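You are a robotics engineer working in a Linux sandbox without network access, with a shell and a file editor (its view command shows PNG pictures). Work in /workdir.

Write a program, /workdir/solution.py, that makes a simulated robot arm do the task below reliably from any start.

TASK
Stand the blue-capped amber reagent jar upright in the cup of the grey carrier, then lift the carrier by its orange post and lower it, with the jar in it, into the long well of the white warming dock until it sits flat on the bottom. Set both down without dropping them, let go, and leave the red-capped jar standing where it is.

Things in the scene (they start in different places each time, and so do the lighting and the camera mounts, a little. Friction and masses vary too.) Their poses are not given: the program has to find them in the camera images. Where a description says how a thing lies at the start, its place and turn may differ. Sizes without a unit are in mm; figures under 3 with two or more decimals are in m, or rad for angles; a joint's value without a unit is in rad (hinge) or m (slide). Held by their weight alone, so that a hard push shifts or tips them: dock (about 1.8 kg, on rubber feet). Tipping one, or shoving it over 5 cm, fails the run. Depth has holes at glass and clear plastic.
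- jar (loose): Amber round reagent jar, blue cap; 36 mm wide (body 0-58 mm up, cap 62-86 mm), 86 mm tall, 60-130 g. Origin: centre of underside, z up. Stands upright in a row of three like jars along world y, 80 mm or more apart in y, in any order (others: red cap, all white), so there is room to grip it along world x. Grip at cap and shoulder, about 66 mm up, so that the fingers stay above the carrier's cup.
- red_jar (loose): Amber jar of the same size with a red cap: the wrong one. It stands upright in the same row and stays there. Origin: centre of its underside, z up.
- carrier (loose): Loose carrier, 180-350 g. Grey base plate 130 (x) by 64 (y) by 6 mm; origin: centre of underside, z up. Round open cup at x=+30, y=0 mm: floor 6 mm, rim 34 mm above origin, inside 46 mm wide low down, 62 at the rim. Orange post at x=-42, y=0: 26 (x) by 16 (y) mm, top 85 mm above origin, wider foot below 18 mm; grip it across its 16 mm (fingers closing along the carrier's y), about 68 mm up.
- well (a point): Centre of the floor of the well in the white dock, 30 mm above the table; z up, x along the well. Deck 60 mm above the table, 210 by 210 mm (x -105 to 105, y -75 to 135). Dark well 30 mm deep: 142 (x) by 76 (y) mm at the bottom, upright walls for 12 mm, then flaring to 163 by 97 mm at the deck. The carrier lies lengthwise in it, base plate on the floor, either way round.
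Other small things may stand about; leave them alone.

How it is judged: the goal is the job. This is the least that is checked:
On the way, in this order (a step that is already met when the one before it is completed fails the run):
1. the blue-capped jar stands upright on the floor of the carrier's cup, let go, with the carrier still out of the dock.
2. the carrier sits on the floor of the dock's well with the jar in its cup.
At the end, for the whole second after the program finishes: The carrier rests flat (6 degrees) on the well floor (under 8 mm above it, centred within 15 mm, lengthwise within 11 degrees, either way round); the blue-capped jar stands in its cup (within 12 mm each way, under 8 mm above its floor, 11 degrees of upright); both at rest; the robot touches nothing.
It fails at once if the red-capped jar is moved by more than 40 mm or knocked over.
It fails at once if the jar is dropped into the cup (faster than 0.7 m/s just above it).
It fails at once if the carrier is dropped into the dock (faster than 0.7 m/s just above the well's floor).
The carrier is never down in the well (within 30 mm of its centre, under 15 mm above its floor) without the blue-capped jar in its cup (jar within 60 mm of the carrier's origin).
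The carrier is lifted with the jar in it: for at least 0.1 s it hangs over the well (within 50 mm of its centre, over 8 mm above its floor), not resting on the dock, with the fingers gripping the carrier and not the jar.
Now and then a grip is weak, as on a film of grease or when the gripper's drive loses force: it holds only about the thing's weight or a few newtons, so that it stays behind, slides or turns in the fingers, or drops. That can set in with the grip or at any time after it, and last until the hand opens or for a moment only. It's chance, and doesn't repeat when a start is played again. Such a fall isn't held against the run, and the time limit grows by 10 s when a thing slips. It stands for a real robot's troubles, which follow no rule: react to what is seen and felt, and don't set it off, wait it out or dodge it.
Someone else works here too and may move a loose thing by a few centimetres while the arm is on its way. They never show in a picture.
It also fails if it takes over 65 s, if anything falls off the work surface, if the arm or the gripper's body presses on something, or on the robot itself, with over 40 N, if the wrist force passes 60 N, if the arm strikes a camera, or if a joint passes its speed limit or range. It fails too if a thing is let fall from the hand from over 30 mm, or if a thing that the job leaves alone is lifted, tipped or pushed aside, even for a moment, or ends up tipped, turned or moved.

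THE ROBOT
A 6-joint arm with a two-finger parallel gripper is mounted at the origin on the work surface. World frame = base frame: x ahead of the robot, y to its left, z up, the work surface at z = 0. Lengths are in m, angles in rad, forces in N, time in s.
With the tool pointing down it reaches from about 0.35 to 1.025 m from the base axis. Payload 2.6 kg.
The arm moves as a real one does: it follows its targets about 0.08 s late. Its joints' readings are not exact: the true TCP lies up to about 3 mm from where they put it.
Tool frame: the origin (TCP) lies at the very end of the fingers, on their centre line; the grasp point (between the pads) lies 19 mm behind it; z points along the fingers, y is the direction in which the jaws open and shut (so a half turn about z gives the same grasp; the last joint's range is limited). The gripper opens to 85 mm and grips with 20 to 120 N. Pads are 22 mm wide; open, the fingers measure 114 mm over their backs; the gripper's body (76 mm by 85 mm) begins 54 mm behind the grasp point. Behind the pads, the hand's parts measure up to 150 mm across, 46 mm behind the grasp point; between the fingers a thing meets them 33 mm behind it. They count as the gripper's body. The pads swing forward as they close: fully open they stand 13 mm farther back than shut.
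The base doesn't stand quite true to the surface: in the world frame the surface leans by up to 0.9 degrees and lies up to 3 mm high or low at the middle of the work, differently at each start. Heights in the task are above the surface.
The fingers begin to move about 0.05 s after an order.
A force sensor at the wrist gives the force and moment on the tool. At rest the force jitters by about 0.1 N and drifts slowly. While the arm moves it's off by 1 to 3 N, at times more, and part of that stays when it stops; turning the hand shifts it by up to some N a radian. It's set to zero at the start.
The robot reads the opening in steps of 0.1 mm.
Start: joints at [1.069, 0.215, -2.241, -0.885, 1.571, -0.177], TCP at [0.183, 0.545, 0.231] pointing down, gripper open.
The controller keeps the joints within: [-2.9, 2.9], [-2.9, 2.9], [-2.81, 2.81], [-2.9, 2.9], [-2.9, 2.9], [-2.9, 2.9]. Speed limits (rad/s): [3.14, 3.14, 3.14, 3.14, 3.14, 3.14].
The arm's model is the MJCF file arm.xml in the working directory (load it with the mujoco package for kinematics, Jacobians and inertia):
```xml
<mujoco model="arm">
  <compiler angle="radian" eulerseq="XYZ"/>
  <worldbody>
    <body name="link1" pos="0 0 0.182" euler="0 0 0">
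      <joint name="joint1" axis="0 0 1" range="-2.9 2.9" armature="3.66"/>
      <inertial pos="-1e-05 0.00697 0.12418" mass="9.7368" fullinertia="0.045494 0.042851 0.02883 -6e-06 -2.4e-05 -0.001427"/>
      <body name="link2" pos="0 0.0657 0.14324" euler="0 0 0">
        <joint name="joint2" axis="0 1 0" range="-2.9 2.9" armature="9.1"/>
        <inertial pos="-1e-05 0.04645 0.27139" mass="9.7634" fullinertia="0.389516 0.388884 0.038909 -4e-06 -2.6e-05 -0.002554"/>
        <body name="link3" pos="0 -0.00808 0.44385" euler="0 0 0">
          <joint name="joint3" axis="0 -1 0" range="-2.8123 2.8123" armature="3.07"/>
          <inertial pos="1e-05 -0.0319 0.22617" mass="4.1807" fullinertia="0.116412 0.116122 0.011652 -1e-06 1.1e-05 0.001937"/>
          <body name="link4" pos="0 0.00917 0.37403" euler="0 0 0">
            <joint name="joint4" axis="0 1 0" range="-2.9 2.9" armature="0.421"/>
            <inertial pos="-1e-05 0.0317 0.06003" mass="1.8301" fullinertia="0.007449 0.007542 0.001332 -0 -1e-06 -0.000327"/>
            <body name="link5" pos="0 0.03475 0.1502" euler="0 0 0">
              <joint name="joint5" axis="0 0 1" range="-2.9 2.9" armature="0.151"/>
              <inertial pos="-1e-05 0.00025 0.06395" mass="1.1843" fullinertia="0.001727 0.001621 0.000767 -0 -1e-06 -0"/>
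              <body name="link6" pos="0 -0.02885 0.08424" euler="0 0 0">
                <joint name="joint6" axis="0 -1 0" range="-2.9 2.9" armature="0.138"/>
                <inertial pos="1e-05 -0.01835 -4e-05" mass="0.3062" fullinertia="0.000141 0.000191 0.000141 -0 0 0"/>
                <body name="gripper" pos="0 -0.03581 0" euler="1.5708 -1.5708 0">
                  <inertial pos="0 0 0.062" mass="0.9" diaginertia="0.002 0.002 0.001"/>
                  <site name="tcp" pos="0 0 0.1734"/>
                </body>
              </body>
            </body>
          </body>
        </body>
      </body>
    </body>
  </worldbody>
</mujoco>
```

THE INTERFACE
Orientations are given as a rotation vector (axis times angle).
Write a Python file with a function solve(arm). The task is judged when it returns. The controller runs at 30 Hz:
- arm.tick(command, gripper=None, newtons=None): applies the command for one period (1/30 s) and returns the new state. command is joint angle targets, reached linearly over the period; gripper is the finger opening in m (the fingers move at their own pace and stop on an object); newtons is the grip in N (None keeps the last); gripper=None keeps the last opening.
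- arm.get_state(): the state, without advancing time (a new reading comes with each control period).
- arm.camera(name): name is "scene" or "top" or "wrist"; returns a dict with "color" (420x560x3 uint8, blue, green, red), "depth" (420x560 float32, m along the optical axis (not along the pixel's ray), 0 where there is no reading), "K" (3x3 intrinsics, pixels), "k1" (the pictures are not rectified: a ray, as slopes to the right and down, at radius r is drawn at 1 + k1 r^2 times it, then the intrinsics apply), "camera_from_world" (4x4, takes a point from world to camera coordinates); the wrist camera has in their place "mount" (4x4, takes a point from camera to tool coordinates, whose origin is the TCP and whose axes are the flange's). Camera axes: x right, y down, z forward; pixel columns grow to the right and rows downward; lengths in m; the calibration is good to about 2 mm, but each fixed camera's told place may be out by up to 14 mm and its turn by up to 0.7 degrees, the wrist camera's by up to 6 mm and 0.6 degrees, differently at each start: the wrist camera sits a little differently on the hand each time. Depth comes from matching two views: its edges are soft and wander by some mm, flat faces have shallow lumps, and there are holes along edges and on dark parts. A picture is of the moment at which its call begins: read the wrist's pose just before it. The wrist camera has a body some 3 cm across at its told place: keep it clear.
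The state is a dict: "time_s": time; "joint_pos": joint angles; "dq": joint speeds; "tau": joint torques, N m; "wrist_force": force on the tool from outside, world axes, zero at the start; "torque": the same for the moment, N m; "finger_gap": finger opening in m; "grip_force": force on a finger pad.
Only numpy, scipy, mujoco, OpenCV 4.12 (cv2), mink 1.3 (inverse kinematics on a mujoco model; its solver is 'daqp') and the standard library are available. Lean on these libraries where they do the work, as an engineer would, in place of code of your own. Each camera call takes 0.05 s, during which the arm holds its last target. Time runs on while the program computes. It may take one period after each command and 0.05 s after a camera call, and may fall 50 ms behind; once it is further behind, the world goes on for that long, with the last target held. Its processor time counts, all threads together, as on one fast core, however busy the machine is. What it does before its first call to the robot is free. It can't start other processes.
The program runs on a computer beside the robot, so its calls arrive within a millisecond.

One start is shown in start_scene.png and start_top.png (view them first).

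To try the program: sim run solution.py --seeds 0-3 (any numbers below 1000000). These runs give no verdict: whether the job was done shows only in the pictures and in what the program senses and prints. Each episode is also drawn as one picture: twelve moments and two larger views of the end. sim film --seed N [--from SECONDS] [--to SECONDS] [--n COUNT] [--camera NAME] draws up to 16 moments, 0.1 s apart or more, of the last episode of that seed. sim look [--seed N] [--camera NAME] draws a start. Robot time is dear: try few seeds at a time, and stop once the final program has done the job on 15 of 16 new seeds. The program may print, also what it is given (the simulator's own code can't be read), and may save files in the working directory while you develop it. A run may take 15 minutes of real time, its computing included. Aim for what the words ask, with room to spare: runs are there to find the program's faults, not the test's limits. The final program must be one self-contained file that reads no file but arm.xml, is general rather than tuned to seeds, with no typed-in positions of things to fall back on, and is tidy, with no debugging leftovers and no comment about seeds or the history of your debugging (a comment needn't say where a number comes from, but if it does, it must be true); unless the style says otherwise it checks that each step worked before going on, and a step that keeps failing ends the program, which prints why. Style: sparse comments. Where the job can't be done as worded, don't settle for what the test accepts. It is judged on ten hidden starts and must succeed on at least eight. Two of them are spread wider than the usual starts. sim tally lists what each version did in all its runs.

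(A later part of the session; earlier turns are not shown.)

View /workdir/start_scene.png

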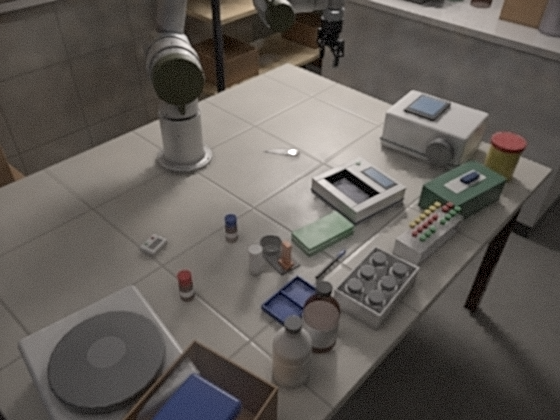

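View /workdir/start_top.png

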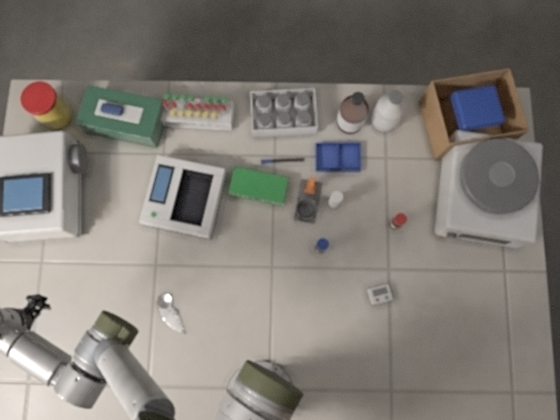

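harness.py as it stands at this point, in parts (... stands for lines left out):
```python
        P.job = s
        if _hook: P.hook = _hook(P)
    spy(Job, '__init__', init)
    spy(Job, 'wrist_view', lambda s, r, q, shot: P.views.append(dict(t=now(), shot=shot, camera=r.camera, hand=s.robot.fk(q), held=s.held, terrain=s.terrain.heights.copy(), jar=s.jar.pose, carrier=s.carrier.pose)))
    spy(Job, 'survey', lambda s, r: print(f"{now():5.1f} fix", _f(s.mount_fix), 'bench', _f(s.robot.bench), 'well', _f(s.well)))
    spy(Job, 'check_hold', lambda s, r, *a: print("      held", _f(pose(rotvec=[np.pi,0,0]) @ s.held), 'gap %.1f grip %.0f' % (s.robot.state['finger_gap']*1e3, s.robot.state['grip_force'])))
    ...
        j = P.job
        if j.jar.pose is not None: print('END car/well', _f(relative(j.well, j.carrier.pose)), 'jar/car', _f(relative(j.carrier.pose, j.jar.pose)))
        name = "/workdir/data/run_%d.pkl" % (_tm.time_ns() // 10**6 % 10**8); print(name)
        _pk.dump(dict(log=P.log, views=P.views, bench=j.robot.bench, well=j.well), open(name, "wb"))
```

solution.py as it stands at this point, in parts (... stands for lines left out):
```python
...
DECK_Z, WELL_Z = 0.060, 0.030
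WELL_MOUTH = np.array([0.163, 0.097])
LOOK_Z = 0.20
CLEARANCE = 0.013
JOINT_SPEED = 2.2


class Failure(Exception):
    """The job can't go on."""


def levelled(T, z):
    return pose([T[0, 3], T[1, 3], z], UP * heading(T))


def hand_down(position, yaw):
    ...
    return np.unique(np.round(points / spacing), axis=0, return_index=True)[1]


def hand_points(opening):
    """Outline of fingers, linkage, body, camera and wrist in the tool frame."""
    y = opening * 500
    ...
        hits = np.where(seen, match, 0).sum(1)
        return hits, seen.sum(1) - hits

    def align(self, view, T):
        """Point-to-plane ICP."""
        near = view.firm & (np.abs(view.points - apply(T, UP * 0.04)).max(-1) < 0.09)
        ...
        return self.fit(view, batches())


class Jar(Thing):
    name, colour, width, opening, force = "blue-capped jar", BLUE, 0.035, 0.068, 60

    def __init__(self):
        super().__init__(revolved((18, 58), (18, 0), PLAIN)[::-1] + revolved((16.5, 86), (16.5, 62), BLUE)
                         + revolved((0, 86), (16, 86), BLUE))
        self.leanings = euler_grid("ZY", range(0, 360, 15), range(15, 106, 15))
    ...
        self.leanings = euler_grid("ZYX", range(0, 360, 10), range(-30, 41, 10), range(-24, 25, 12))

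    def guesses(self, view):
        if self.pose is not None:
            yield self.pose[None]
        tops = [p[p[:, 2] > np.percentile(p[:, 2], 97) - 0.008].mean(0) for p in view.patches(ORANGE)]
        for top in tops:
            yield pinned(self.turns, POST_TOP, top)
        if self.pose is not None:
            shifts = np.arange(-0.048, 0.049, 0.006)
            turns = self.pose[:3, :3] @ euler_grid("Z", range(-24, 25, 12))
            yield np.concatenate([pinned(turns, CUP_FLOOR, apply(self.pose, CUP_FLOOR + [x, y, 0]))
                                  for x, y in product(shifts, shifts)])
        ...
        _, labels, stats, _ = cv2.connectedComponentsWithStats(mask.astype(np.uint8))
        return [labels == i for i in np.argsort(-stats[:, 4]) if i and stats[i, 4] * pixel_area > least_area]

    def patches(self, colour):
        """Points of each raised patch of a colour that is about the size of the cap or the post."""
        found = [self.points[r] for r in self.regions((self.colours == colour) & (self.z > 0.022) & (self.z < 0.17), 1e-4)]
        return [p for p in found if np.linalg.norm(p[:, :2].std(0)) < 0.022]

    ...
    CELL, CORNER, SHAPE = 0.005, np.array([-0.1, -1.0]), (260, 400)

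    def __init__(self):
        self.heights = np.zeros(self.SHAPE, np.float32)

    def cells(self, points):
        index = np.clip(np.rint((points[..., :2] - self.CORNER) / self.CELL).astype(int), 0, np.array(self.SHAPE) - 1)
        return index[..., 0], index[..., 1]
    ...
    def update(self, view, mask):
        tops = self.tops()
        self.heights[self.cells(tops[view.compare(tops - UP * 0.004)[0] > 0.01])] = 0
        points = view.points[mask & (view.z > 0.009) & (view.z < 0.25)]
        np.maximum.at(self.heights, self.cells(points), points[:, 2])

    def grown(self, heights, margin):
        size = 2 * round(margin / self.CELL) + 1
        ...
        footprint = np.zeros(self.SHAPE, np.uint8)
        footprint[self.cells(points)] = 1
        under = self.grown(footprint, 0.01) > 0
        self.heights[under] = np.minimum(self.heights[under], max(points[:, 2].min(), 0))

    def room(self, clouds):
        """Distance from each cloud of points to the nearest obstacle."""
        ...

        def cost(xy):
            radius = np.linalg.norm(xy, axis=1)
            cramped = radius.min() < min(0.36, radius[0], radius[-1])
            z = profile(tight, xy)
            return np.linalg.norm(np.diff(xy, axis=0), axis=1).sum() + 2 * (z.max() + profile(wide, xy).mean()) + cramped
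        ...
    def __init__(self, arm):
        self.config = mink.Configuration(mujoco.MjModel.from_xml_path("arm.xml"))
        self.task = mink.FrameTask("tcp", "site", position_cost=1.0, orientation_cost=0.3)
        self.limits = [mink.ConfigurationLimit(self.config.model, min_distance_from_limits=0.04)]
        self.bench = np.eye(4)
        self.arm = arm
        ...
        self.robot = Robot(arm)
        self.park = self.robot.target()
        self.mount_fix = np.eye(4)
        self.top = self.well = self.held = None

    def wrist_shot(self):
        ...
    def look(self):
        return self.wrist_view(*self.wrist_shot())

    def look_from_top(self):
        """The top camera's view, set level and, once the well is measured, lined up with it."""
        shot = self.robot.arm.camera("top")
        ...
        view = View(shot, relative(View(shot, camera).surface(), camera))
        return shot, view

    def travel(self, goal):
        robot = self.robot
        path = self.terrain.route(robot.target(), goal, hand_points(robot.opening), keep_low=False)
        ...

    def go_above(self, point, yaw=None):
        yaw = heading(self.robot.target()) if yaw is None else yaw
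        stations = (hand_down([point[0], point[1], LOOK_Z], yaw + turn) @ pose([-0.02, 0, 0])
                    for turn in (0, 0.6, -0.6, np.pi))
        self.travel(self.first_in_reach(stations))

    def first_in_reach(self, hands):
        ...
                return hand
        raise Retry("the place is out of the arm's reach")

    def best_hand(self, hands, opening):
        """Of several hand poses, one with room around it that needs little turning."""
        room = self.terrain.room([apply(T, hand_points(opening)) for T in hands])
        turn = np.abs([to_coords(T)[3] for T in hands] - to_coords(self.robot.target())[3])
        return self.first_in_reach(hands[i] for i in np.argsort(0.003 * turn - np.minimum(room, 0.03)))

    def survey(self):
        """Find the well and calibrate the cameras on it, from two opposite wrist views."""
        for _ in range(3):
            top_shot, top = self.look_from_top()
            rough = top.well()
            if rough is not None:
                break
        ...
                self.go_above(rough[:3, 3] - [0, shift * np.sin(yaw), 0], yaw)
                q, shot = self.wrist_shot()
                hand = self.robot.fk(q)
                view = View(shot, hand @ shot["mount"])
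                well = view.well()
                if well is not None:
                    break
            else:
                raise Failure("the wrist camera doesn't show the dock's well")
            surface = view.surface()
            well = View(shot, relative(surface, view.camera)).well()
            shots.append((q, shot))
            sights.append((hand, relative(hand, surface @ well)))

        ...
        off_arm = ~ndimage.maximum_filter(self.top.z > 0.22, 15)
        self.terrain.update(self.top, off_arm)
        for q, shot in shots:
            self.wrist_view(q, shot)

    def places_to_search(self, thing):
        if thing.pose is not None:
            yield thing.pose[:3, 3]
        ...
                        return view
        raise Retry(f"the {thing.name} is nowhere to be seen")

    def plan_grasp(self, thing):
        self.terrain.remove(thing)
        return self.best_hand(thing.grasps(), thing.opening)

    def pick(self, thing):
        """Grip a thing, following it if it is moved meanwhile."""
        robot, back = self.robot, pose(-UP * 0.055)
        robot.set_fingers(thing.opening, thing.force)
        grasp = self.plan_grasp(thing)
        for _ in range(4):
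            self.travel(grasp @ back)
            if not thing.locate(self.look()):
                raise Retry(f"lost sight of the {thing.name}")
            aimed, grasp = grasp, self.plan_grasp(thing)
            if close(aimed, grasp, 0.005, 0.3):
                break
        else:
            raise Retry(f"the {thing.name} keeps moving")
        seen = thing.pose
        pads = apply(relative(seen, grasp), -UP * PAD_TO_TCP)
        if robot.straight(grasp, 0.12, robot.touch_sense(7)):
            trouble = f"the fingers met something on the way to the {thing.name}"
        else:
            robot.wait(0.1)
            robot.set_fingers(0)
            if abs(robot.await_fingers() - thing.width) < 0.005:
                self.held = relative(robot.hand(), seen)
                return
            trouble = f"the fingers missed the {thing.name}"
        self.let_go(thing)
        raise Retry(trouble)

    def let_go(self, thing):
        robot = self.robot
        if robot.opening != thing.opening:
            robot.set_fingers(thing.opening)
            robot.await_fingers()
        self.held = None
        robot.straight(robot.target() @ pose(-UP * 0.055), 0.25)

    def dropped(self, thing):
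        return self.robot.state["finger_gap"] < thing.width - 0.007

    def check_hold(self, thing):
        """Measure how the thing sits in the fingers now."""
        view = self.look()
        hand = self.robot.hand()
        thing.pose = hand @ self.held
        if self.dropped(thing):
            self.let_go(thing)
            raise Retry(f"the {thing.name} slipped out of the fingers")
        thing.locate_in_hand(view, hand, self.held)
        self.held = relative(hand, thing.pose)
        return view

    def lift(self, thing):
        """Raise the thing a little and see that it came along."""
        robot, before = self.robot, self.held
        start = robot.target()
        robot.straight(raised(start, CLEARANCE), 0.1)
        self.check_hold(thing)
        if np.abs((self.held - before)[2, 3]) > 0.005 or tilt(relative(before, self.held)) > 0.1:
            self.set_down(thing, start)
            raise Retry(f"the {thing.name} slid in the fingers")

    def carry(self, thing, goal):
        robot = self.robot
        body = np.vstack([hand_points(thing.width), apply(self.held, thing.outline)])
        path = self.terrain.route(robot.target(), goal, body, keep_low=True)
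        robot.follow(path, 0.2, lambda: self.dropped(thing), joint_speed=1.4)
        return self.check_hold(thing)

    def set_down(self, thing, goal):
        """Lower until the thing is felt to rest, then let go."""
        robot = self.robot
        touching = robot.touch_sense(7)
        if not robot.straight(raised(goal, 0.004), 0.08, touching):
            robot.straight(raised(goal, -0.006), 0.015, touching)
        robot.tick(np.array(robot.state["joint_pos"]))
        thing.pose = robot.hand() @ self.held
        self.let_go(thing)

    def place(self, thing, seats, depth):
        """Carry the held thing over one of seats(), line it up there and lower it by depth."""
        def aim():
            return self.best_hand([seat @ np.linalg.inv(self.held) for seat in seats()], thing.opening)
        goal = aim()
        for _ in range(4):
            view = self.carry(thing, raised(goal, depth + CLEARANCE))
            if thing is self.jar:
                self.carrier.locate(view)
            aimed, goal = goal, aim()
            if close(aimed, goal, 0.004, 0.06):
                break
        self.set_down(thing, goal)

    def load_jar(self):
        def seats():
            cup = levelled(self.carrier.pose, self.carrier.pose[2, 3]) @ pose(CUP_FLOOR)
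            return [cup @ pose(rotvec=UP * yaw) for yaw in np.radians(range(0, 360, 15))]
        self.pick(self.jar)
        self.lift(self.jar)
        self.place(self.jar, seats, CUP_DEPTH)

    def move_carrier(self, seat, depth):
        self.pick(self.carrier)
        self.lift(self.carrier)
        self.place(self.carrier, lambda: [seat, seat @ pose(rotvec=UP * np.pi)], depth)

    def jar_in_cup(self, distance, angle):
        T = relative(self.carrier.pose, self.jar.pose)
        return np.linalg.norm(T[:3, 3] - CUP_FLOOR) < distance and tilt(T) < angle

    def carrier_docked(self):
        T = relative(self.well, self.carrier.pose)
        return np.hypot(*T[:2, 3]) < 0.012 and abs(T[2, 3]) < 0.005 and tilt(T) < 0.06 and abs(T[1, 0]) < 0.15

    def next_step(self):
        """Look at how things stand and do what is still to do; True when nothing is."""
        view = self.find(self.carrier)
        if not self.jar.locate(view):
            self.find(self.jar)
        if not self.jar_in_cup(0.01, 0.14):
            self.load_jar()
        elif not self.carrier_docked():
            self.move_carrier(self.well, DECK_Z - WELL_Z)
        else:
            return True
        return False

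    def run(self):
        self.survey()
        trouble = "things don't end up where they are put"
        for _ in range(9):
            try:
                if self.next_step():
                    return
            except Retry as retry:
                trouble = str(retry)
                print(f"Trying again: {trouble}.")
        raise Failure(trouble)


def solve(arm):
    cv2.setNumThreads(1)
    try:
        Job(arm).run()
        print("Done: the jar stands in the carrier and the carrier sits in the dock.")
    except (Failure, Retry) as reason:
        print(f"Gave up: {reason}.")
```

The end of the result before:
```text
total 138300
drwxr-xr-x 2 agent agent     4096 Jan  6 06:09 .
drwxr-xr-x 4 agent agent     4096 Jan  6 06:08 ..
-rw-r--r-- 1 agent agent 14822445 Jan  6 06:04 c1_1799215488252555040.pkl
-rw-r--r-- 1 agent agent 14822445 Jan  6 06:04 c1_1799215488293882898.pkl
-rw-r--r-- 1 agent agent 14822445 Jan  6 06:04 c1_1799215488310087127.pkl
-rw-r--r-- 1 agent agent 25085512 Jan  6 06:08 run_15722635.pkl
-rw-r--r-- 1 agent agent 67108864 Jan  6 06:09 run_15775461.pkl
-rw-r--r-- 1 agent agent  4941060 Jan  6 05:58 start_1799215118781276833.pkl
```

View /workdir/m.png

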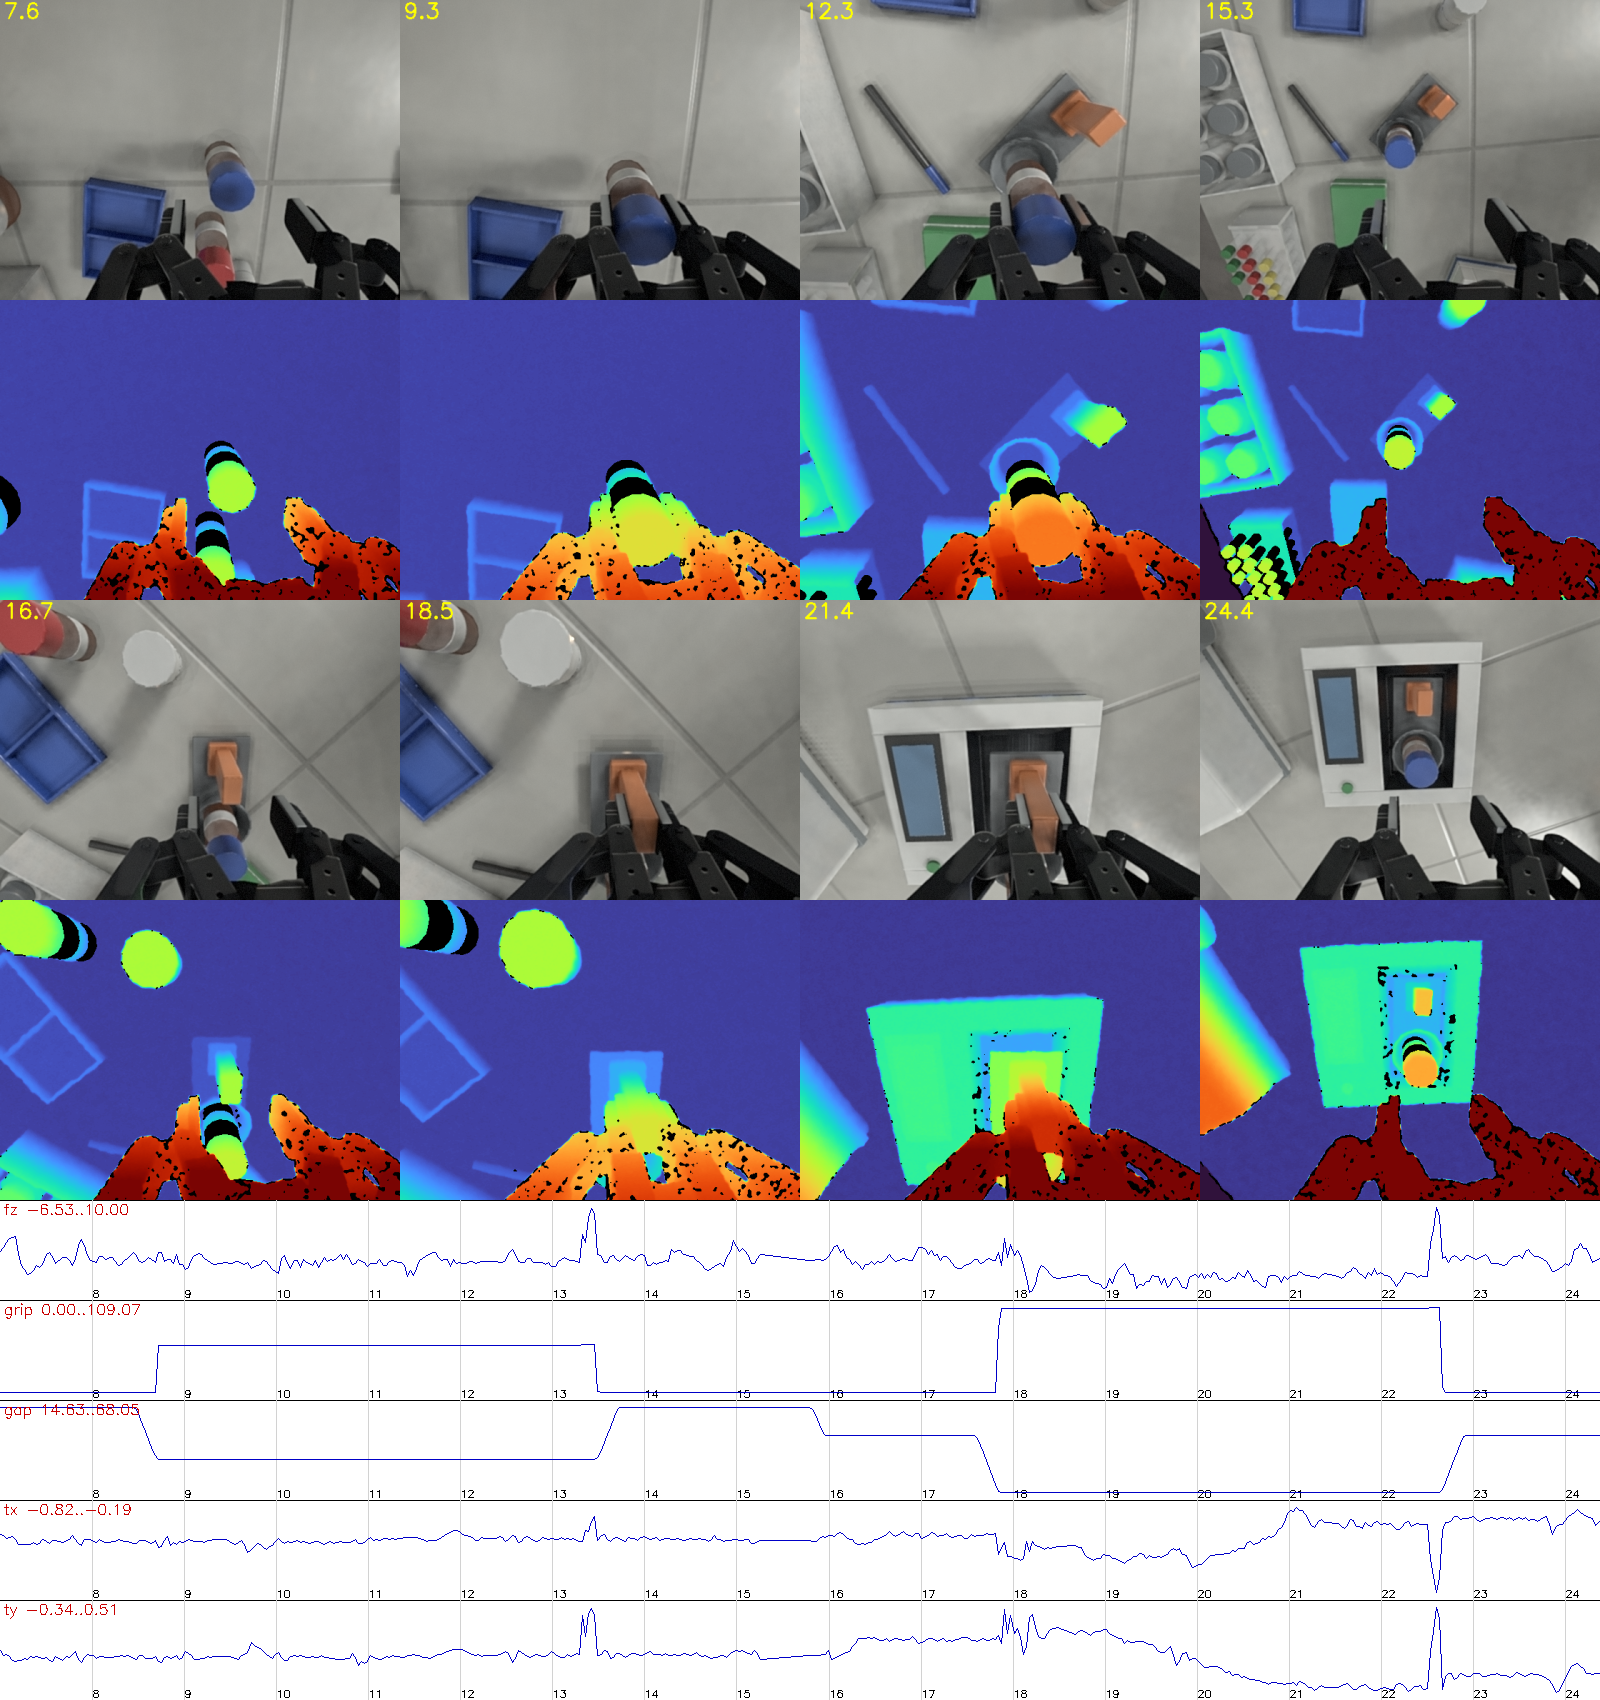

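```bash
cd /workdir; cat > ed1.py <<'E'
s=open('solution.py').read()
def rep(a,b):
    global s
    assert s.count(a)==1,(s.count(a),a); s=s.replace(a,b)
def between(a,b,new):
    global s
    i=s.index(a);j=s.index(b,i);s=s[:i]+new+s[j:]
rep("JOINT_SPEED = 2.2\n","JOINT_SPEED = 2.2\nINNER_REACH = 0.42\n")
rep("""    return pose([T[0, 3], T[1, 3], z], UP * heading(T))
""","""    return pose([T[0, 3], T[1, 3], z], -lean_to(T[:3, 2])) @ pose(-T[:3, 3]) @ T
""")
between("    def align(self","class Jar(",'''    def cloud(self, view, T, mask):
        points = view.points[view.firm & mask]
        points = points[np.abs(points - apply(T, UP * 0.04)).max(1) < 0.09]
        return points[::len(points) // 8000 + 1]

    def align(self, view, T, hand):
        """Point-to-plane ICP. Between the pads of a hand, a thing can only slide and swing."""
        cloud = self.cloud(view, T, view.z > 0.003)
        frame, free = (T, np.ones(6)) if hand is None else (hand, np.array([1, 0, 1, 0, 1, 0]))
        for reach in (0.008, 0.007, 0.006, 0.005, 0.004, 0.003, 0.003, 0.003):
            local = apply(np.linalg.inv(T), cloud)
            distance, index = self.tree.query(local, distance_upper_bound=reach)
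            local, index = local[distance < reach], index[distance < reach]
            normals = self.normals[index]
            facing = (normals * (apply(np.linalg.inv(T), view.eye) - local)).sum(1) > 0
            error = (normals * (local - self.points[index])).sum(1)
            in_frame = relative(frame, T)
            normals = normals @ in_frame[:3, :3].T
            J = np.c_[normals, np.cross(apply(in_frame, local), normals) / 0.04] * free
            weighted = J.T * facing / (1 + (3 * error / reach) ** 2)
            step = np.linalg.solve(weighted @ J + 0.5 * np.eye(6), weighted @ error)
            T = frame @ pose(step[:3], step[3:] / 0.04) @ in_frame
        return T

    def lowest(self, T):
        return apply(T, self.points)[:, 2].min()

    def plausible(self, view, T):
        """It rests no higher than the deck, and its colour ends where its shape does."""
        distance, _ = self.tree.query(apply(np.linalg.inv(T), self.cloud(view, T, view.coloured(self.colour))))
        stray = np.sum((distance > 0.004) & (distance < 0.015))
        return -0.008 < self.lowest(T) < DECK_Z + 0.012 and stray < 0.15 * np.sum(distance < 0.004)

    def fit(self, view, batches, hand=None):
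        """Set the pose from batches of guesses, likeliest first; False if none fits the picture."""
        best, best_score = None, 15
        for guesses in batches:
            hits, misses = self.agreement(view, guesses)
            fits = np.array([self.align(view, T, hand) for T in guesses[np.argsort(misses - hits)[:2]]])
            hits, misses = self.agreement(view, fits)
            score = hits - 2 * misses
            i = score.argmax()
            if score[i] > best_score and (hand is not None or self.plausible(view, fits[i])):
                best, best_score = fits[i], score[i]
                if hits[i] > 5 * misses[i]:
                    break
        if best is not None:
            self.pose = best
        return best is not None

    def locate(self, view):
        return self.fit(view, self.guesses(view))

    def locate_in_hand(self, view, hand, held):
        pads, swings = -UP * PAD_TO_TCP, euler_grid("y", range(-60, 61, 4))
        slips = np.concatenate([pinned(swings, pads, pads + UP * slide) for slide in np.arange(-0.008, 0.036, 0.004)])
        return self.fit(view, [hand @ slips @ held], hand)


''')
rep("def hand_points(opening):",'''def slanted(hands, angle):
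    """The same grasps, swung about the line between the pads."""
    return [T @ pose(-UP * PAD_TO_TCP, [0, a, 0]) @ pose(UP * PAD_TO_TCP) for T in hands for a in (angle, -angle)]


def hand_points(opening):''')
rep("revolved((18, 58), (18, 0), PLAIN)[::-1]","revolved((18, 58), (18, 0), PLAIN)")
rep("""    def patches(self, colour):""","""    def coloured(self, colour):
        return (self.colours == colour) & (self.z > 0.022) & (self.z < 0.17)

    def patches(self, colour):""")
rep("self.regions((self.colours == colour) & (self.z > 0.022) & (self.z < 0.17), 1e-4)","self.regions(self.coloured(colour), 1e-4)")
rep("""        self.heights = np.zeros(self.SHAPE, np.float32)
""","""        self.heights = np.zeros(self.SHAPE, np.float32)
        self.dock = np.zeros((0, 3))
""")
rep("""        points = view.points[mask & (view.z > 0.009) & (view.z < 0.25)]
        np.maximum.at(self.heights, self.cells(points), points[:, 2])
""","""        self.add(view.points[mask & (view.z > 0.009) & (view.z < 0.25)])

    def add(self, points):
        np.maximum.at(self.heights, self.cells(points), points[:, 2])

    def remember_dock(self, well):
        tops = self.tops()
        self.dock = tops[(np.abs(apply(np.linalg.inv(well), tops)) < [0.11, 0.14, 0.04]).all(1)]
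""")
rep("""max(points[:, 2].min(), 0))
""","""max(points[:, 2].min() - 0.004, 0))
        self.add(self.dock)

    def bare_under(self, thing):
        return self.grown(self.heights, 0.005)[self.cells(apply(thing.pose, thing.outline))].max() < 0.012
""")
rep("min(0.36, radius[0], radius[-1])","min(INNER_REACH, radius[0], radius[-1]) - 0.001")
rep("min_distance_from_limits=0.04","min_distance_from_limits=0.025")
between("    def look_from_top","    def travel","")
rep("""            top_shot, top = self.look_from_top()
""","""            top_shot = self.robot.arm.camera("top")
            camera = np.linalg.inv(top_shot["camera_from_world"])
            top = View(top_shot, relative(View(top_shot, camera).surface(), camera))
""")
rep("""                view = View(shot, hand @ shot["mount"])
                well = view.well()
""","""                camera = hand @ shot["mount"]
                surface = View(shot, camera).surface()
                well = View(shot, relative(surface, camera)).well()
""")
rep("""            surface = view.surface()
            well = View(shot, relative(surface, view.camera)).well()
""","")
rep("""            self.wrist_view(q, shot)
""","""            self.wrist_view(q, shot)
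        self.terrain.remember_dock(self.well)
""")
rep("self.top = self.well = self.held = None","self.top = self.well = self.held = self.loading_place = None")
rep("""        stations = (hand_down([point[0], point[1], LOOK_Z], yaw + turn) @ pose([-0.02, 0, 0])
                    for turn in (0, 0.6, -0.6, np.pi))
""","""        x, y = point[:2] * max(1, (INNER_REACH + 0.01) / np.hypot(*point[:2]))
        stations = (hand_down([x, y, LOOK_Z], yaw + turn) @ pose([-0.02, 0, 0]) for turn in (0, 0.6, -0.6, np.pi))
""")
between("    def best_hand","    def survey",'''    def ranked(self, hands, opening):
        """Hand poses that are clear of obstacles, those with more room and less turning first."""
        room = self.terrain.room([apply(T, hand_points(opening)) for T in hands])
        turn = np.abs([to_coords(T)[3] for T in hands] - to_coords(self.robot.target())[3])
        return [hands[i] for i in np.argsort(0.003 * turn - np.minimum(room, 0.03)) if room[i] > 0.003]

''')
between("    def plan_grasp","    def run(self)",'''    def plan_grasp(self, thing):
        self.terrain.remove(thing)
        grasps = thing.grasps()
        return self.first_in_reach(T for hands in (grasps, slanted(grasps, 0.3))
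                                   for T in self.ranked(hands, thing.opening))

    def hover_over(self, thing):
        """Go to just short of a grasp, following the thing if it is moved meanwhile."""
        grasp = self.plan_grasp(thing)
        for _ in range(4):
            self.travel(grasp @ pose(-UP * STANDOFF))
            if not thing.locate(self.look()):
                raise Retry(f"lost sight of the {thing.name}")
            aimed, grasp = grasp, self.plan_grasp(thing)
            if close(aimed, grasp, 0.005, 0.3):
                return grasp
        raise Retry(f"the {thing.name} keeps moving")

    def pick(self, thing):
        robot = self.robot
        robot.set_fingers(thing.opening, thing.force)
        grasp = self.hover_over(thing)
        pads = apply(relative(thing.pose, grasp), -UP * PAD_TO_TCP)
        expected = apply(thing.pose, pads)
        try:
            if robot.straight(grasp, 0.12, robot.touch_sense(TOUCH)):
                raise Retry(f"the fingers met something on the way to the {thing.name}")
            thing.locate(self.look())
            if np.linalg.norm(apply(thing.pose, pads) - expected) > 0.007:
                raise Retry(f"the {thing.name} moved")
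            robot.set_fingers(0, thing.force)
            if abs(robot.await_fingers() - thing.width) > 0.005:
                raise Retry(f"the fingers missed the {thing.name}")
            if self.grip_weak(thing):
                raise Retry(f"the grip on the {thing.name} is weak")
        except Retry:
            self.let_go(thing)
            raise
        self.terrain.remove(thing)
        self.held = relative(grasp, self.gripped_pose)

    def let_go(self, thing):
        robot = self.robot
        if robot.opening != thing.opening:
            robot.set_fingers(thing.opening)
            robot.await_fingers()
        self.held = None
        robot.straight(robot.target() @ pose(-UP * STANDOFF), 0.25)

    def grip_weak(self, thing):
        return self.robot.state["grip_force"] < 0.4 * thing.force

    def check_hold(self, thing):
        """Measure how the thing sits in the fingers; returns the view and whether the hold is sound."""
        view = self.look()
        hand, before = self.robot.hand(), self.held
        thing.pose = hand @ before
        if self.robot.state["finger_gap"] < thing.width - 0.007:
            self.let_go(thing)
            raise Retry(f"the {thing.name} slipped out of the fingers")
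        thing.locate_in_hand(view, hand, before)
        self.held = relative(hand, thing.pose)
        return view, close(np.linalg.inv(before), np.linalg.inv(self.held), 0.006, 0.08) and not self.grip_weak(thing)

    def lift(self, thing):
        """Raise the thing a little and see that it came along."""
        rest = thing.pose
        self.robot.straight(raised(self.robot.target(), CLEARANCE), 0.1)
        if not self.check_hold(thing)[1]:
            self.set_down(thing, rest)
            raise Retry(f"the {thing.name} slid in the fingers")

    def carry(self, thing, goal):
        """Keep low, and check the hold before any climb, at the end and whenever the grip changes."""
        robot = self.robot
        body = np.vstack([hand_points(thing.width), apply(self.held, thing.outline)])
        path = self.terrain.route(robot.target(), goal, body, keep_low=True)
        climb = np.argmax(path[:, 2] > path[0, 2] + 0.02)
        for leg in ([path[:climb], path[climb - 1:]] if climb > 5 else [path]):
            gap, weak = robot.state["finger_gap"], self.grip_weak(thing)

            def grip_changed():
                return abs(robot.state["finger_gap"] - gap) > 0.0012 or self.grip_weak(thing) > weak
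            stopped = robot.follow(leg, 0.18, grip_changed, joint_speed=1.4)
            view, sound = self.check_hold(thing)
            if not sound and self.terrain.bare_under(thing):
                raise Retry(f"the {thing.name} is slipping")
            if stopped or not sound:
                break
        return view

    def set_down(self, thing, seat):
        """Lower the thing until it is felt to rest, then let go."""
        robot, goal = self.robot, seat @ np.linalg.inv(self.held)
        touching = robot.touch_sense(TOUCH)
        robot.straight(raised(goal, 0.004), 0.08, touching)
        robot.wait(0.1)
        if not touching():
            robot.straight(raised(goal, -0.006), 0.015, touching)
        robot.tick(np.array(robot.state["joint_pos"]))
        thing.pose = robot.hand() @ self.held
        self.let_go(thing)

    def place(self, thing, seats, depth):
        """Bring the held thing over one of seats(), which lie depth below a rim, and set it there."""
        def aim():
            hands = [seat @ np.linalg.inv(self.held) for seat in seats()]
            return self.first_in_reach(self.ranked(hands, thing.opening))
        try:
            goal = aim()
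            for _ in range(5):
                view = self.carry(thing, raised(goal, depth + CLEARANCE))
                if thing is self.jar:
                    self.track_carrier(view)
                goal = aim()
                if close(self.robot.target(), raised(goal, depth + CLEARANCE), 0.004, 0.06):
                    return self.set_down(thing, goal @ self.held)
            raise Retry(f"the {thing.name} can't be lined up with its place")
        except Retry:
            if self.held is not None:
                upright = tilt(thing.pose) < 1
                self.set_down(thing, levelled(thing.pose, 0) if upright else raised(thing.pose, -thing.lowest(thing.pose)))
            raise

    def track_carrier(self, view):
        self.terrain.remove(self.carrier)
        if not self.carrier.locate(view):
            self.robot.straight(raised(self.robot.target(), 0.08), 0.18)
            if not self.carrier.locate(self.look()):
                raise Retry("lost sight of the carrier")
        self.terrain.add(apply(self.carrier.pose, self.carrier.points))

    def load_jar(self):
        def seats():
            cup = apply(self.carrier.pose, CUP_FLOOR)
            return [pose(cup, UP * yaw) for yaw in np.radians(range(0, 360, 15))]
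        self.pick(self.jar)
        self.lift(self.jar)
        self.place(self.jar, seats, CUP_DEPTH)

    def straighten_jar(self):
        self.pick(self.jar)
        seat = levelled(self.jar.pose, 0)
        seat[:3, 3] = apply(self.carrier.pose, CUP_FLOOR)
        self.robot.straight(raised(seat, 0.008) @ np.linalg.inv(self.held), 0.05)
        self.set_down(self.jar, seat)

    def move_carrier(self, seat, depth):
        self.pick(self.carrier)
        self.lift(self.carrier)
        self.place(self.carrier, lambda: [seat, seat @ pose(rotvec=UP * np.pi)], depth)

    def jar_in_cup(self, distance, angle):
        T = relative(self.carrier.pose, self.jar.pose)
        return np.linalg.norm(T[:3, 3] - CUP_FLOOR) < distance and tilt(T) < angle

    def carrier_docked(self):
        T = relative(self.well, self.carrier.pose)
        return np.hypot(*T[:2, 3]) < 0.012 and abs(T[2, 3]) < 0.005 and tilt(T) < 0.06 and abs(T[1, 0]) < 0.15

    def next_step(self):
        """Look at how things stand and do the next thing needed; True when the job is done."""
        view = self.find(self.carrier)
        if not self.jar.locate(view):
            self.find(self.jar)
        flat = tilt(self.carrier.pose) < 0.1
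        if not self.jar_in_cup(0.022, 0.7):
            if flat and self.carrier.pose[2, 3] < 0.012:
                self.loading_place = self.carrier.pose
                self.load_jar()
            elif self.loading_place is None:
                raise Retry("the carrier doesn't stand on the bench")
            else:
                self.move_carrier(self.loading_place, 0)
        elif flat and not self.jar_in_cup(0.01, 0.12):
            self.straighten_jar()
        elif not self.carrier_docked():
            self.move_carrier(self.well, DECK_Z - WELL_Z)
        else:
            return True
        return False

''')
rep("CLEARANCE = 0.013\n","CLEARANCE = 0.013\nSTANDOFF = 0.055\nTOUCH = 7.0\n")
rep("""        pads = apply(relative(thing.pose, grasp), -UP * PAD_TO_TCP)
        expected = apply(thing.pose, pads)
""","""        held = relative(grasp, thing.pose)
""")
rep("""            if np.linalg.norm(apply(thing.pose, pads) - expected) > 0.007:
""","""            if not close(thing.pose @ np.linalg.inv(held), grasp, 0.007, np.inf):
""")
rep("        self.held = relative(grasp, self.gripped_pose)\n","        self.held = held\n")
rep("""        caps = []
""","""        if self.pose is not None:
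            yield self.pose[None]
        caps = []
""")
open('solution.py','w').write(s)
h=open('harness.py').read()
h=h.replace("shot=shot,","shot=dict(shot,depth=shot['depth'].astype('f2')),").replace("terrain=s.terrain.heights.copy()","terrain=(s.terrain.heights*1e3).astype('u1')").replace("views=P.views,","views=P.views[:48],")
open('harness.py','w').write(h)
E
python ed1.py && cat solution.py harness.py > dev.py && sim run dev.py --seeds 1-4
```

```text
seed 1: ran (34.53 s, 0.37 s of it while the program computed)
  peaks (forces smoothed over 0.04 s; joint_speed as a share of its limit): {'wrist_N': 14.77, 'joint_speed': 0.7}
  printed:
      3.7 fix [1.3 2.4 0. ] [-0.   0.2 -0.1] bench [ 0.1 -0.   7.7] [0.  0.8 0.1] well [540.6 393.6  30. ] [10.  0.  0.]
      5.5 fit carr [455.9  22.3   0.7] [83.2 -0.2  0. ] [187.  20.]
      5.5 fit blue [ 402.  -156.2    0.2] [ 1.2 -0.2 -0.5] [31.  0.]
      6.7 fit blue [ 402.5 -156.7    1.3] [ 3.7 -0.1  0.5] [66.  1.]
      7.6 fit blue [ 402.9 -156.9    1.3] [ 4.3 -0.5  0.4] [65.  4.]
      8.5 fit blue [ 402.6 -156.7    1.6] [ 6.4 -0.6  0.8] [98.  1.]
      9.4 fit blue [ 404.  -157.6    1.5] [ 4.2 -0.6  0.4] [90.  2.]
          held [ -0.8   0.2 -59.7] [124.3  -0.5   0.5] gap 35.8 grip 3
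     11.7 let go [ 401.1 -155.6   -5. ] [ 6.4 -0.5  0.9]
    Trying again: the blue-capped jar slid in the fingers.
     12.8 fit carr [456.4  22.2   0.6] [84.  -0.3 -0.1] [185.  27.]
     12.8 fit blue False False
     13.9 fit blue [ 401.3 -157.     0.5] [ 7.1 -0.9 -0.3] [53.  0.]
     14.9 fit blue [ 401.  -156.3    1.3] [ 8.9 -0.3  0.5] [68.  7.]
     15.8 fit blue [ 401.1 -156.2    1.6] [11.6 -0.7  0.7] [96.  3.]
     16.7 fit blue [ 402.5 -157.6   14.8] [ 8.9 -0.7  0.8] [96.  2.]
          held [ -0.7  -0.1 -46.9] [128.9  -0.6   0.9] gap 35.4 grip 26
     17.9 fit blue [422.4 -76.8  26.9] [ 5.5 -0.3  0.6] [96.  3.]
          held [ -0.7  -0.1 -46.9] [128.9  -0.6   0.9] gap 35.4 grip 26
     19.8 fit blue [458.2  52.1  47. ] [ 0.   0.2 -0. ] [95.  3.]
          held [ -0.6  -0.1 -46.9] [128.9  -0.6   0.9] gap 35.4 grip 26
     19.8 fit carr [454.9  21.6   1.1] [82.7 -0.2 -0. ] [140.   8.]
     22.4 let go [460.   51.1   3.6] [ 0.  -0.3 -0.1]
     23.2 fit carr [455.5  21.9   0.6] [83.  -0.4 -0. ] [122.  19.]
     23.2 fit blue [459.3  50.8   6.4] [-0.4  0.1  0. ] [54.  0.]
     24.2 fit carr [455.8  22.8   1.2] [83.1 -0.1 -0.3] [106.  12.]
     25.1 fit carr [455.5  22.7   1.5] [81.7 -0.1 -0.4] [94. 13.]
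     26.1 fit carr [457.7  22.3  14.6] [83.1  0.1 -0.5] [87. 12.]
          held [-41.9  -0.  -49.2] [-180.     0.    -0.3] gap 14.6 grip 107
     28.0 fit carr [512.4 208.8  21.6] [136.    0.2  -0.1] [88. 10.]
          held [-41.9   0.  -49.2] [-180.     0.    -0.3] gap 14.6 grip 107
     30.1 fit carr [539.9 392.5  72.3] [-170.1   -0.2    0. ] [82. 14.]
          held [-42.    0.  -49.2] [-180.    -0.    -0.3] gap 14.6 grip 107
     32.5 let go [542.  394.4  30. ] [-170.     0.2   -0.1]
     33.2 fit carr [541.7 394.7  30.2] [-171.    -0.2    0. ] [108.   8.]
     33.2 fit blue [513.8 389.5  35.9] [-0.2 -0.4 -1.3] [52.  2.]
    Done: the jar stands in the carrier and the carrier sits in the dock.
    END car/well [1.3 1.  0.2] [179.1  -0.2   0. ] jar/car [28.4  0.7  5.6] [170.8  -0.5  -1.2]
    /workdir/data/run_16881406.pkl
seed 2: ran (27.02 s, 0.67 s of it while the program computed)
  peaks (forces smoothed over 0.04 s; joint_speed as a share of its limit): {'wrist_N': 9.4, 'joint_speed': 0.7}; upsets: ['jar was moved 19 mm at 6.9 s']
  printed:
      3.9 fix [ 3.7 -2.7  0. ] [0.  0.  0.3] bench [ 0.  0. -2.] [-0.  -0.1  0.8] well [542.8 327.   30. ] [173.4   0.    0. ]
      5.3 fit carr [520.6  94.8   0.5] [77.  -0.2 -0.2] [175.  27.]
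      5.3 fit blue False False
      6.5 fit blue [ 562.2 -137.3    1. ] [ 1.9 -0.1  0.1] [53.  1.]
      7.4 fit blue [ 571.8 -145.1    1.4] [ 9.1 -0.5  0.2] [53.  8.]
      7.9 fit blue [ 578.8 -146.2    1.5] [10.2 -0.1  0.8] [61.  4.]
      8.3 fit blue [ 578.7 -146.7    1.5] [11.1  0.   0.5] [64.  5.]
      9.2 fit blue [ 578.7 -146.5    1.7] [11.  -0.2  0.6] [104.   1.]
     10.2 fit blue [ 580.5 -147.7   17.4] [11.1 -0.2  0.4] [100.   5.]
          held [ -0.2  -0.1 -45.8] [101.1   0.    0.5] gap 34.8 grip 60
     12.2 fit blue [599.7  84.5  18.8] [14.3  0.   0.2] [100.   5.]
          held [ -0.3  -0.1 -45.8] [101.1   0.    0.6] gap 34.8 grip 60
     13.3 fit blue [527.8 124.6  48.5] [15.  -0.1  0.3] [100.   4.]
          held [ -0.5  -0.1 -45.8] [101.1  -0.    0.8] gap 34.8 grip 60
     13.3 fit carr [520.3  94.4   0.8] [77.  -0.  -0.1] [128.   8.]
     15.8 let go [528.6 123.8   7. ] [15.  -0.3 -0.1]
     16.6 fit carr [520.4  94.4   0.3] [76.7  0.  -0. ] [101.  19.]
     16.6 fit blue [528.2 122.9   6.1] [15.2  0.4 -0.2] [53.  1.]
     17.5 fit carr [521.5  95.3   1.1] [78.2 -0.1 -0. ] [100.  19.]
     18.4 fit carr [521.   95.3   1.3] [77.3  0.1 -0.2] [96. 15.]
     19.4 fit carr [522.9  95.   13.8] [78.2  0.1 -0.2] [93. 12.]
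          held [-41.7   0.  -49.5] [-180.     0.1   -0. ] gap 14.7 grip 107
     20.3 fit carr [520.2 151.1  12.8] [97.9  0.1  0.1] [94. 11.]
          held [-41.7   0.  -49.6] [-180.     0.2   -0. ] gap 14.7 grip 107
     22.5 fit carr [542.5 326.9  74.4] [173.4   0.   -0.1] [92. 11.]
          held [-41.8   0.  -49.5] [-180.     0.1   -0. ] gap 14.7 grip 107
     24.9 let go [544.3 327.6  30.4] [173.5   0.2  -0.1]
     25.6 fit carr [545.3 328.3  30.1] [172.9  -0.   -0.2] [108.  16.]
     25.6 fit blue [515.4 331.9  36. ] [-0.8  0.3 -0.8] [54.  0.]
    Done: the jar stands in the carrier and the carrier sits in the dock.
    END car/well [-2.4 -1.5  0.1] [-0.5 -0.  -0.2] jar/car [30.1  0.   5.9] [-173.6    0.4   -1. ]
    /workdir/data/run_16863928.pkl
seed 3: ran (32.65 s, 0.58 s of it while the program computed)
  peaks (forces smoothed over 0.04 s; joint_speed as a share of its limit): {'wrist_N': 11.22, 'joint_speed': 0.7}; upsets: ['jar was moved 25 mm at 6.0 s']
  printed:
      3.9 fix [-1.5 -1.9  0. ] [-0.   0.2 -0.2] bench [ 0.1  0.  -6.9] [-0.  -0.8  0.4] well [535.8 322.7  30. ] [159.8   0.    0. ]
      5.3 fit carr [526.7  23.2   0.4] [-13.2  -0.3  -0.1] [182.  15.]
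      5.3 fit blue False False
      6.7 fit blue [ 448.2 -247.4    1.1] [ 2.5 -0.3  0.5] [53.  1.]
      7.6 fit blue [ 447.4 -247.8    1.6] [3.7 0.1 0.7] [60.  7.]
      8.5 fit blue [ 447.5 -247.7    1.8] [ 6.2 -0.1  0.9] [89.  5.]
      9.5 fit blue [ 448.4 -248.    14. ] [ 3.7 -0.   1.1] [83.  7.]
          held [ -1.2  -0.2 -47.8] [93.7  0.1  1.2] gap 34.7 grip 60
     11.6 fit blue [550.7 -61.5  20.8] [34.3 -0.   0.3] [88.  2.]
          held [ -1.1  -0.2 -47.8] [93.7  0.1  1.1] gap 34.7 grip 60
     11.8 fit blue [551.4 -61.8  15.2] [34.3 -0.1  0.3] [87.  2.]
          held [ -1.2  -0.2 -54.6] [93.7  0.1  1.2] gap 34.3 grip 62
     13.8 let go [551.9 -62.1   1.3] [34.3 -0.1 -0.1]
    Trying again: the blue-capped jar is slipping.
     14.7 fit carr [527.3  22.8   0.5] [-12.3  -0.3   0.1] [190.  16.]
     14.7 fit blue [551.5 -61.2   0.5] [33.  -0.1 -0.2] [53.  1.]
     15.8 fit blue [551.8 -61.6   1.2] [33.1 -0.1  0.7] [62.  2.]
     16.7 fit blue [551.8 -61.4   1.3] [32.2 -0.1  1. ] [92.  3.]
     17.6 fit blue [552.6 -61.4  14.3] [33.1 -0.3  1.1] [88.  2.]
          held [ -1.2  -0.2 -47.3] [108.1  -0.2   1.1] gap 34.7 grip 60
     18.9 fit blue [556.4  15.3  48. ] [59.8 -0.  -0.2] [84.  7.]
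          held [ -1.   -0.2 -47.3] [108.1  -0.2   1. ] gap 34.7 grip 60
     18.9 fit carr [527.1  23.2   1. ] [-12.   -0.    0.2] [80.  7.]
     21.3 let go [558.5  16.3   7.2] [60.1 -0.  -0.4]
     22.1 fit carr [526.9  23.5   0.4] [-11.5  -0.2   0.1] [106.  19.]
     22.1 fit blue [559.2  14.7   6.5] [61.7  0.4 -0.6] [54.  0.]
     23.1 fit carr [526.8  23.3   0.9] [-12.7  -0.    0.1] [113.  11.]
     24.0 fit carr [526.8  22.7   1.2] [-12.2  -0.1   0. ] [123.  10.]
     25.0 fit carr [528.1  23.3  14.7] [-12.7  -0.1   0.1] [117.  12.]
          held [ 41.9  -0.  -49. ] [-0.   0.   0.1] gap 14.6 grip 107
     26.5 fit carr [529.7 173.6  13. ] [-16.4   0.1   0. ] [118.  11.]
          held [ 41.9  -0.  -49. ] [-0.  -0.   0.1] gap 14.6 grip 107
     28.2 fit carr [535.7 321.8  73.3] [-20.2  -0.   -0. ] [117.  12.]
          held [ 41.9  -0.  -49. ] [-0.  -0.   0.1] gap 14.6 grip 107
     30.6 let go [537.7 323.4  30.4] [-20.2  -0.3   0.2]
     31.3 fit carr [537.5 323.7  30. ] [-19.4   0.    0.1] [113.  21.]
     31.3 fit blue [569.3 315.3  35.9] [-0.1  0.1  0.6] [52.  2.]
    Done: the jar stands in the carrier and the carrier sits in the dock.
    END car/well [-1.3 -1.5 -0. ] [-179.2    0.     0.1] jar/car [32.8  2.6  5.9] [19.3  0.1  0.5]
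    /workdir/data/run_16870179.pkl
seed 4: ran (26.38 s, 0.48 s of it while the program computed)
  peaks (forces smoothed over 0.04 s; joint_speed as a share of its limit): {'wrist_N': 12.11, 'joint_speed': 0.7}
  printed:
      3.8 fix [-2.1 -1.6  0. ] [-0.   0.2 -0.1] bench [0.  0.  3.5] [-0.   0.6 -0. ] well [464.7 272.1  30. ] [167.   0.   0.]
      5.2 fit carr [499.4 -13.3   0.5] [-179.4    0.     0.2] [191.  21.]
      5.2 fit blue False False
      6.7 fit blue [ 562.8 -290.1    1.3] [ 1.3 -0.1 -0.3] [53.  1.]
      7.7 fit blue [ 561.9 -289.5    1.5] [1.8 0.4 0.1] [60.  4.]
      8.6 fit blue [ 561.3 -289.2    1.5] [1.8 0.8 0.6] [80. 13.]
      9.6 fit blue [ 562.9 -290.6   12.5] [1.7 0.7 0.5] [71. 16.]
          held [ -0.7  -0.2 -50.4] [46.8  0.8  0.6] gap 34.8 grip 61
     12.7 fit blue [468.8 -13.7  47.7] [-0.   0.1  0.1] [85.  2.]
          held [ -0.8  -0.2 -50.4] [46.8  0.9  0.7] gap 34.8 grip 61
     12.7 fit carr [499.9 -13.2   1.1] [-179.7   -0.1   -0. ] [140.  10.]
     15.1 let go [471.4 -13.7   7.1] [ 0.  -0.3 -0.1]
     15.8 fit carr [500.4 -13.    0.5] [179.5   0.    0. ] [111.  21.]
     15.8 fit blue [473.  -13.    6.4] [0.4 0.1 0.4] [54.  0.]
     17.0 fit carr [498.8 -13.2   0.8] [179.1   0.1  -0.2] [87. 15.]
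     17.9 fit carr [498.7 -13.6   0.9] [179.6   0.   -0.3] [82. 13.]
     18.8 fit carr [498.  -13.2  13.1] [179.1   0.1  -0.2] [75. 11.]
          held [-42.5  -0.  -49.5] [180.    0.2  -0.2] gap 14.8 grip 107
     20.1 fit carr [481.2 118.9  12.8] [173.4  -0.   -0.1] [76. 12.]
          held [-42.5   0.  -49.5] [180.    0.2  -0.2] gap 14.8 grip 107
     21.9 fit carr [464.3 271.8  73.5] [167.    0.1   0. ] [77.  9.]
          held [-42.4   0.  -49.6] [180.    0.3  -0.2] gap 14.8 grip 107
     24.2 let go [465.9 272.4  30.1] [167.    0.2  -0.1]
     25.0 fit carr [467.  272.1  30. ] [166.1  -0.1  -0.1] [102.  18.]
     25.0 fit blue [440.  278.3  35.9] [0.6 0.3 0.5] [53.  1.]
    Done: the jar stands in the carrier and the carrier sits in the dock.
    END car/well [-2.2 -0.6 -0. ] [-0.9 -0.1 -0.1] jar/car [27.8  0.5  5.9] [-165.5    0.2    0.4]
    /workdir/data/run_16865178.pkl
seed 1 drawn, picture: /workdir/pics/film_10_1.png
seed 2 drawn, picture: /workdir/pics/film_10_2.png
seed 3 drawn, picture: /workdir/pics/film_10_3.png
seed 4 drawn, picture: /workdir/pics/film_10_4.png
4 run
```

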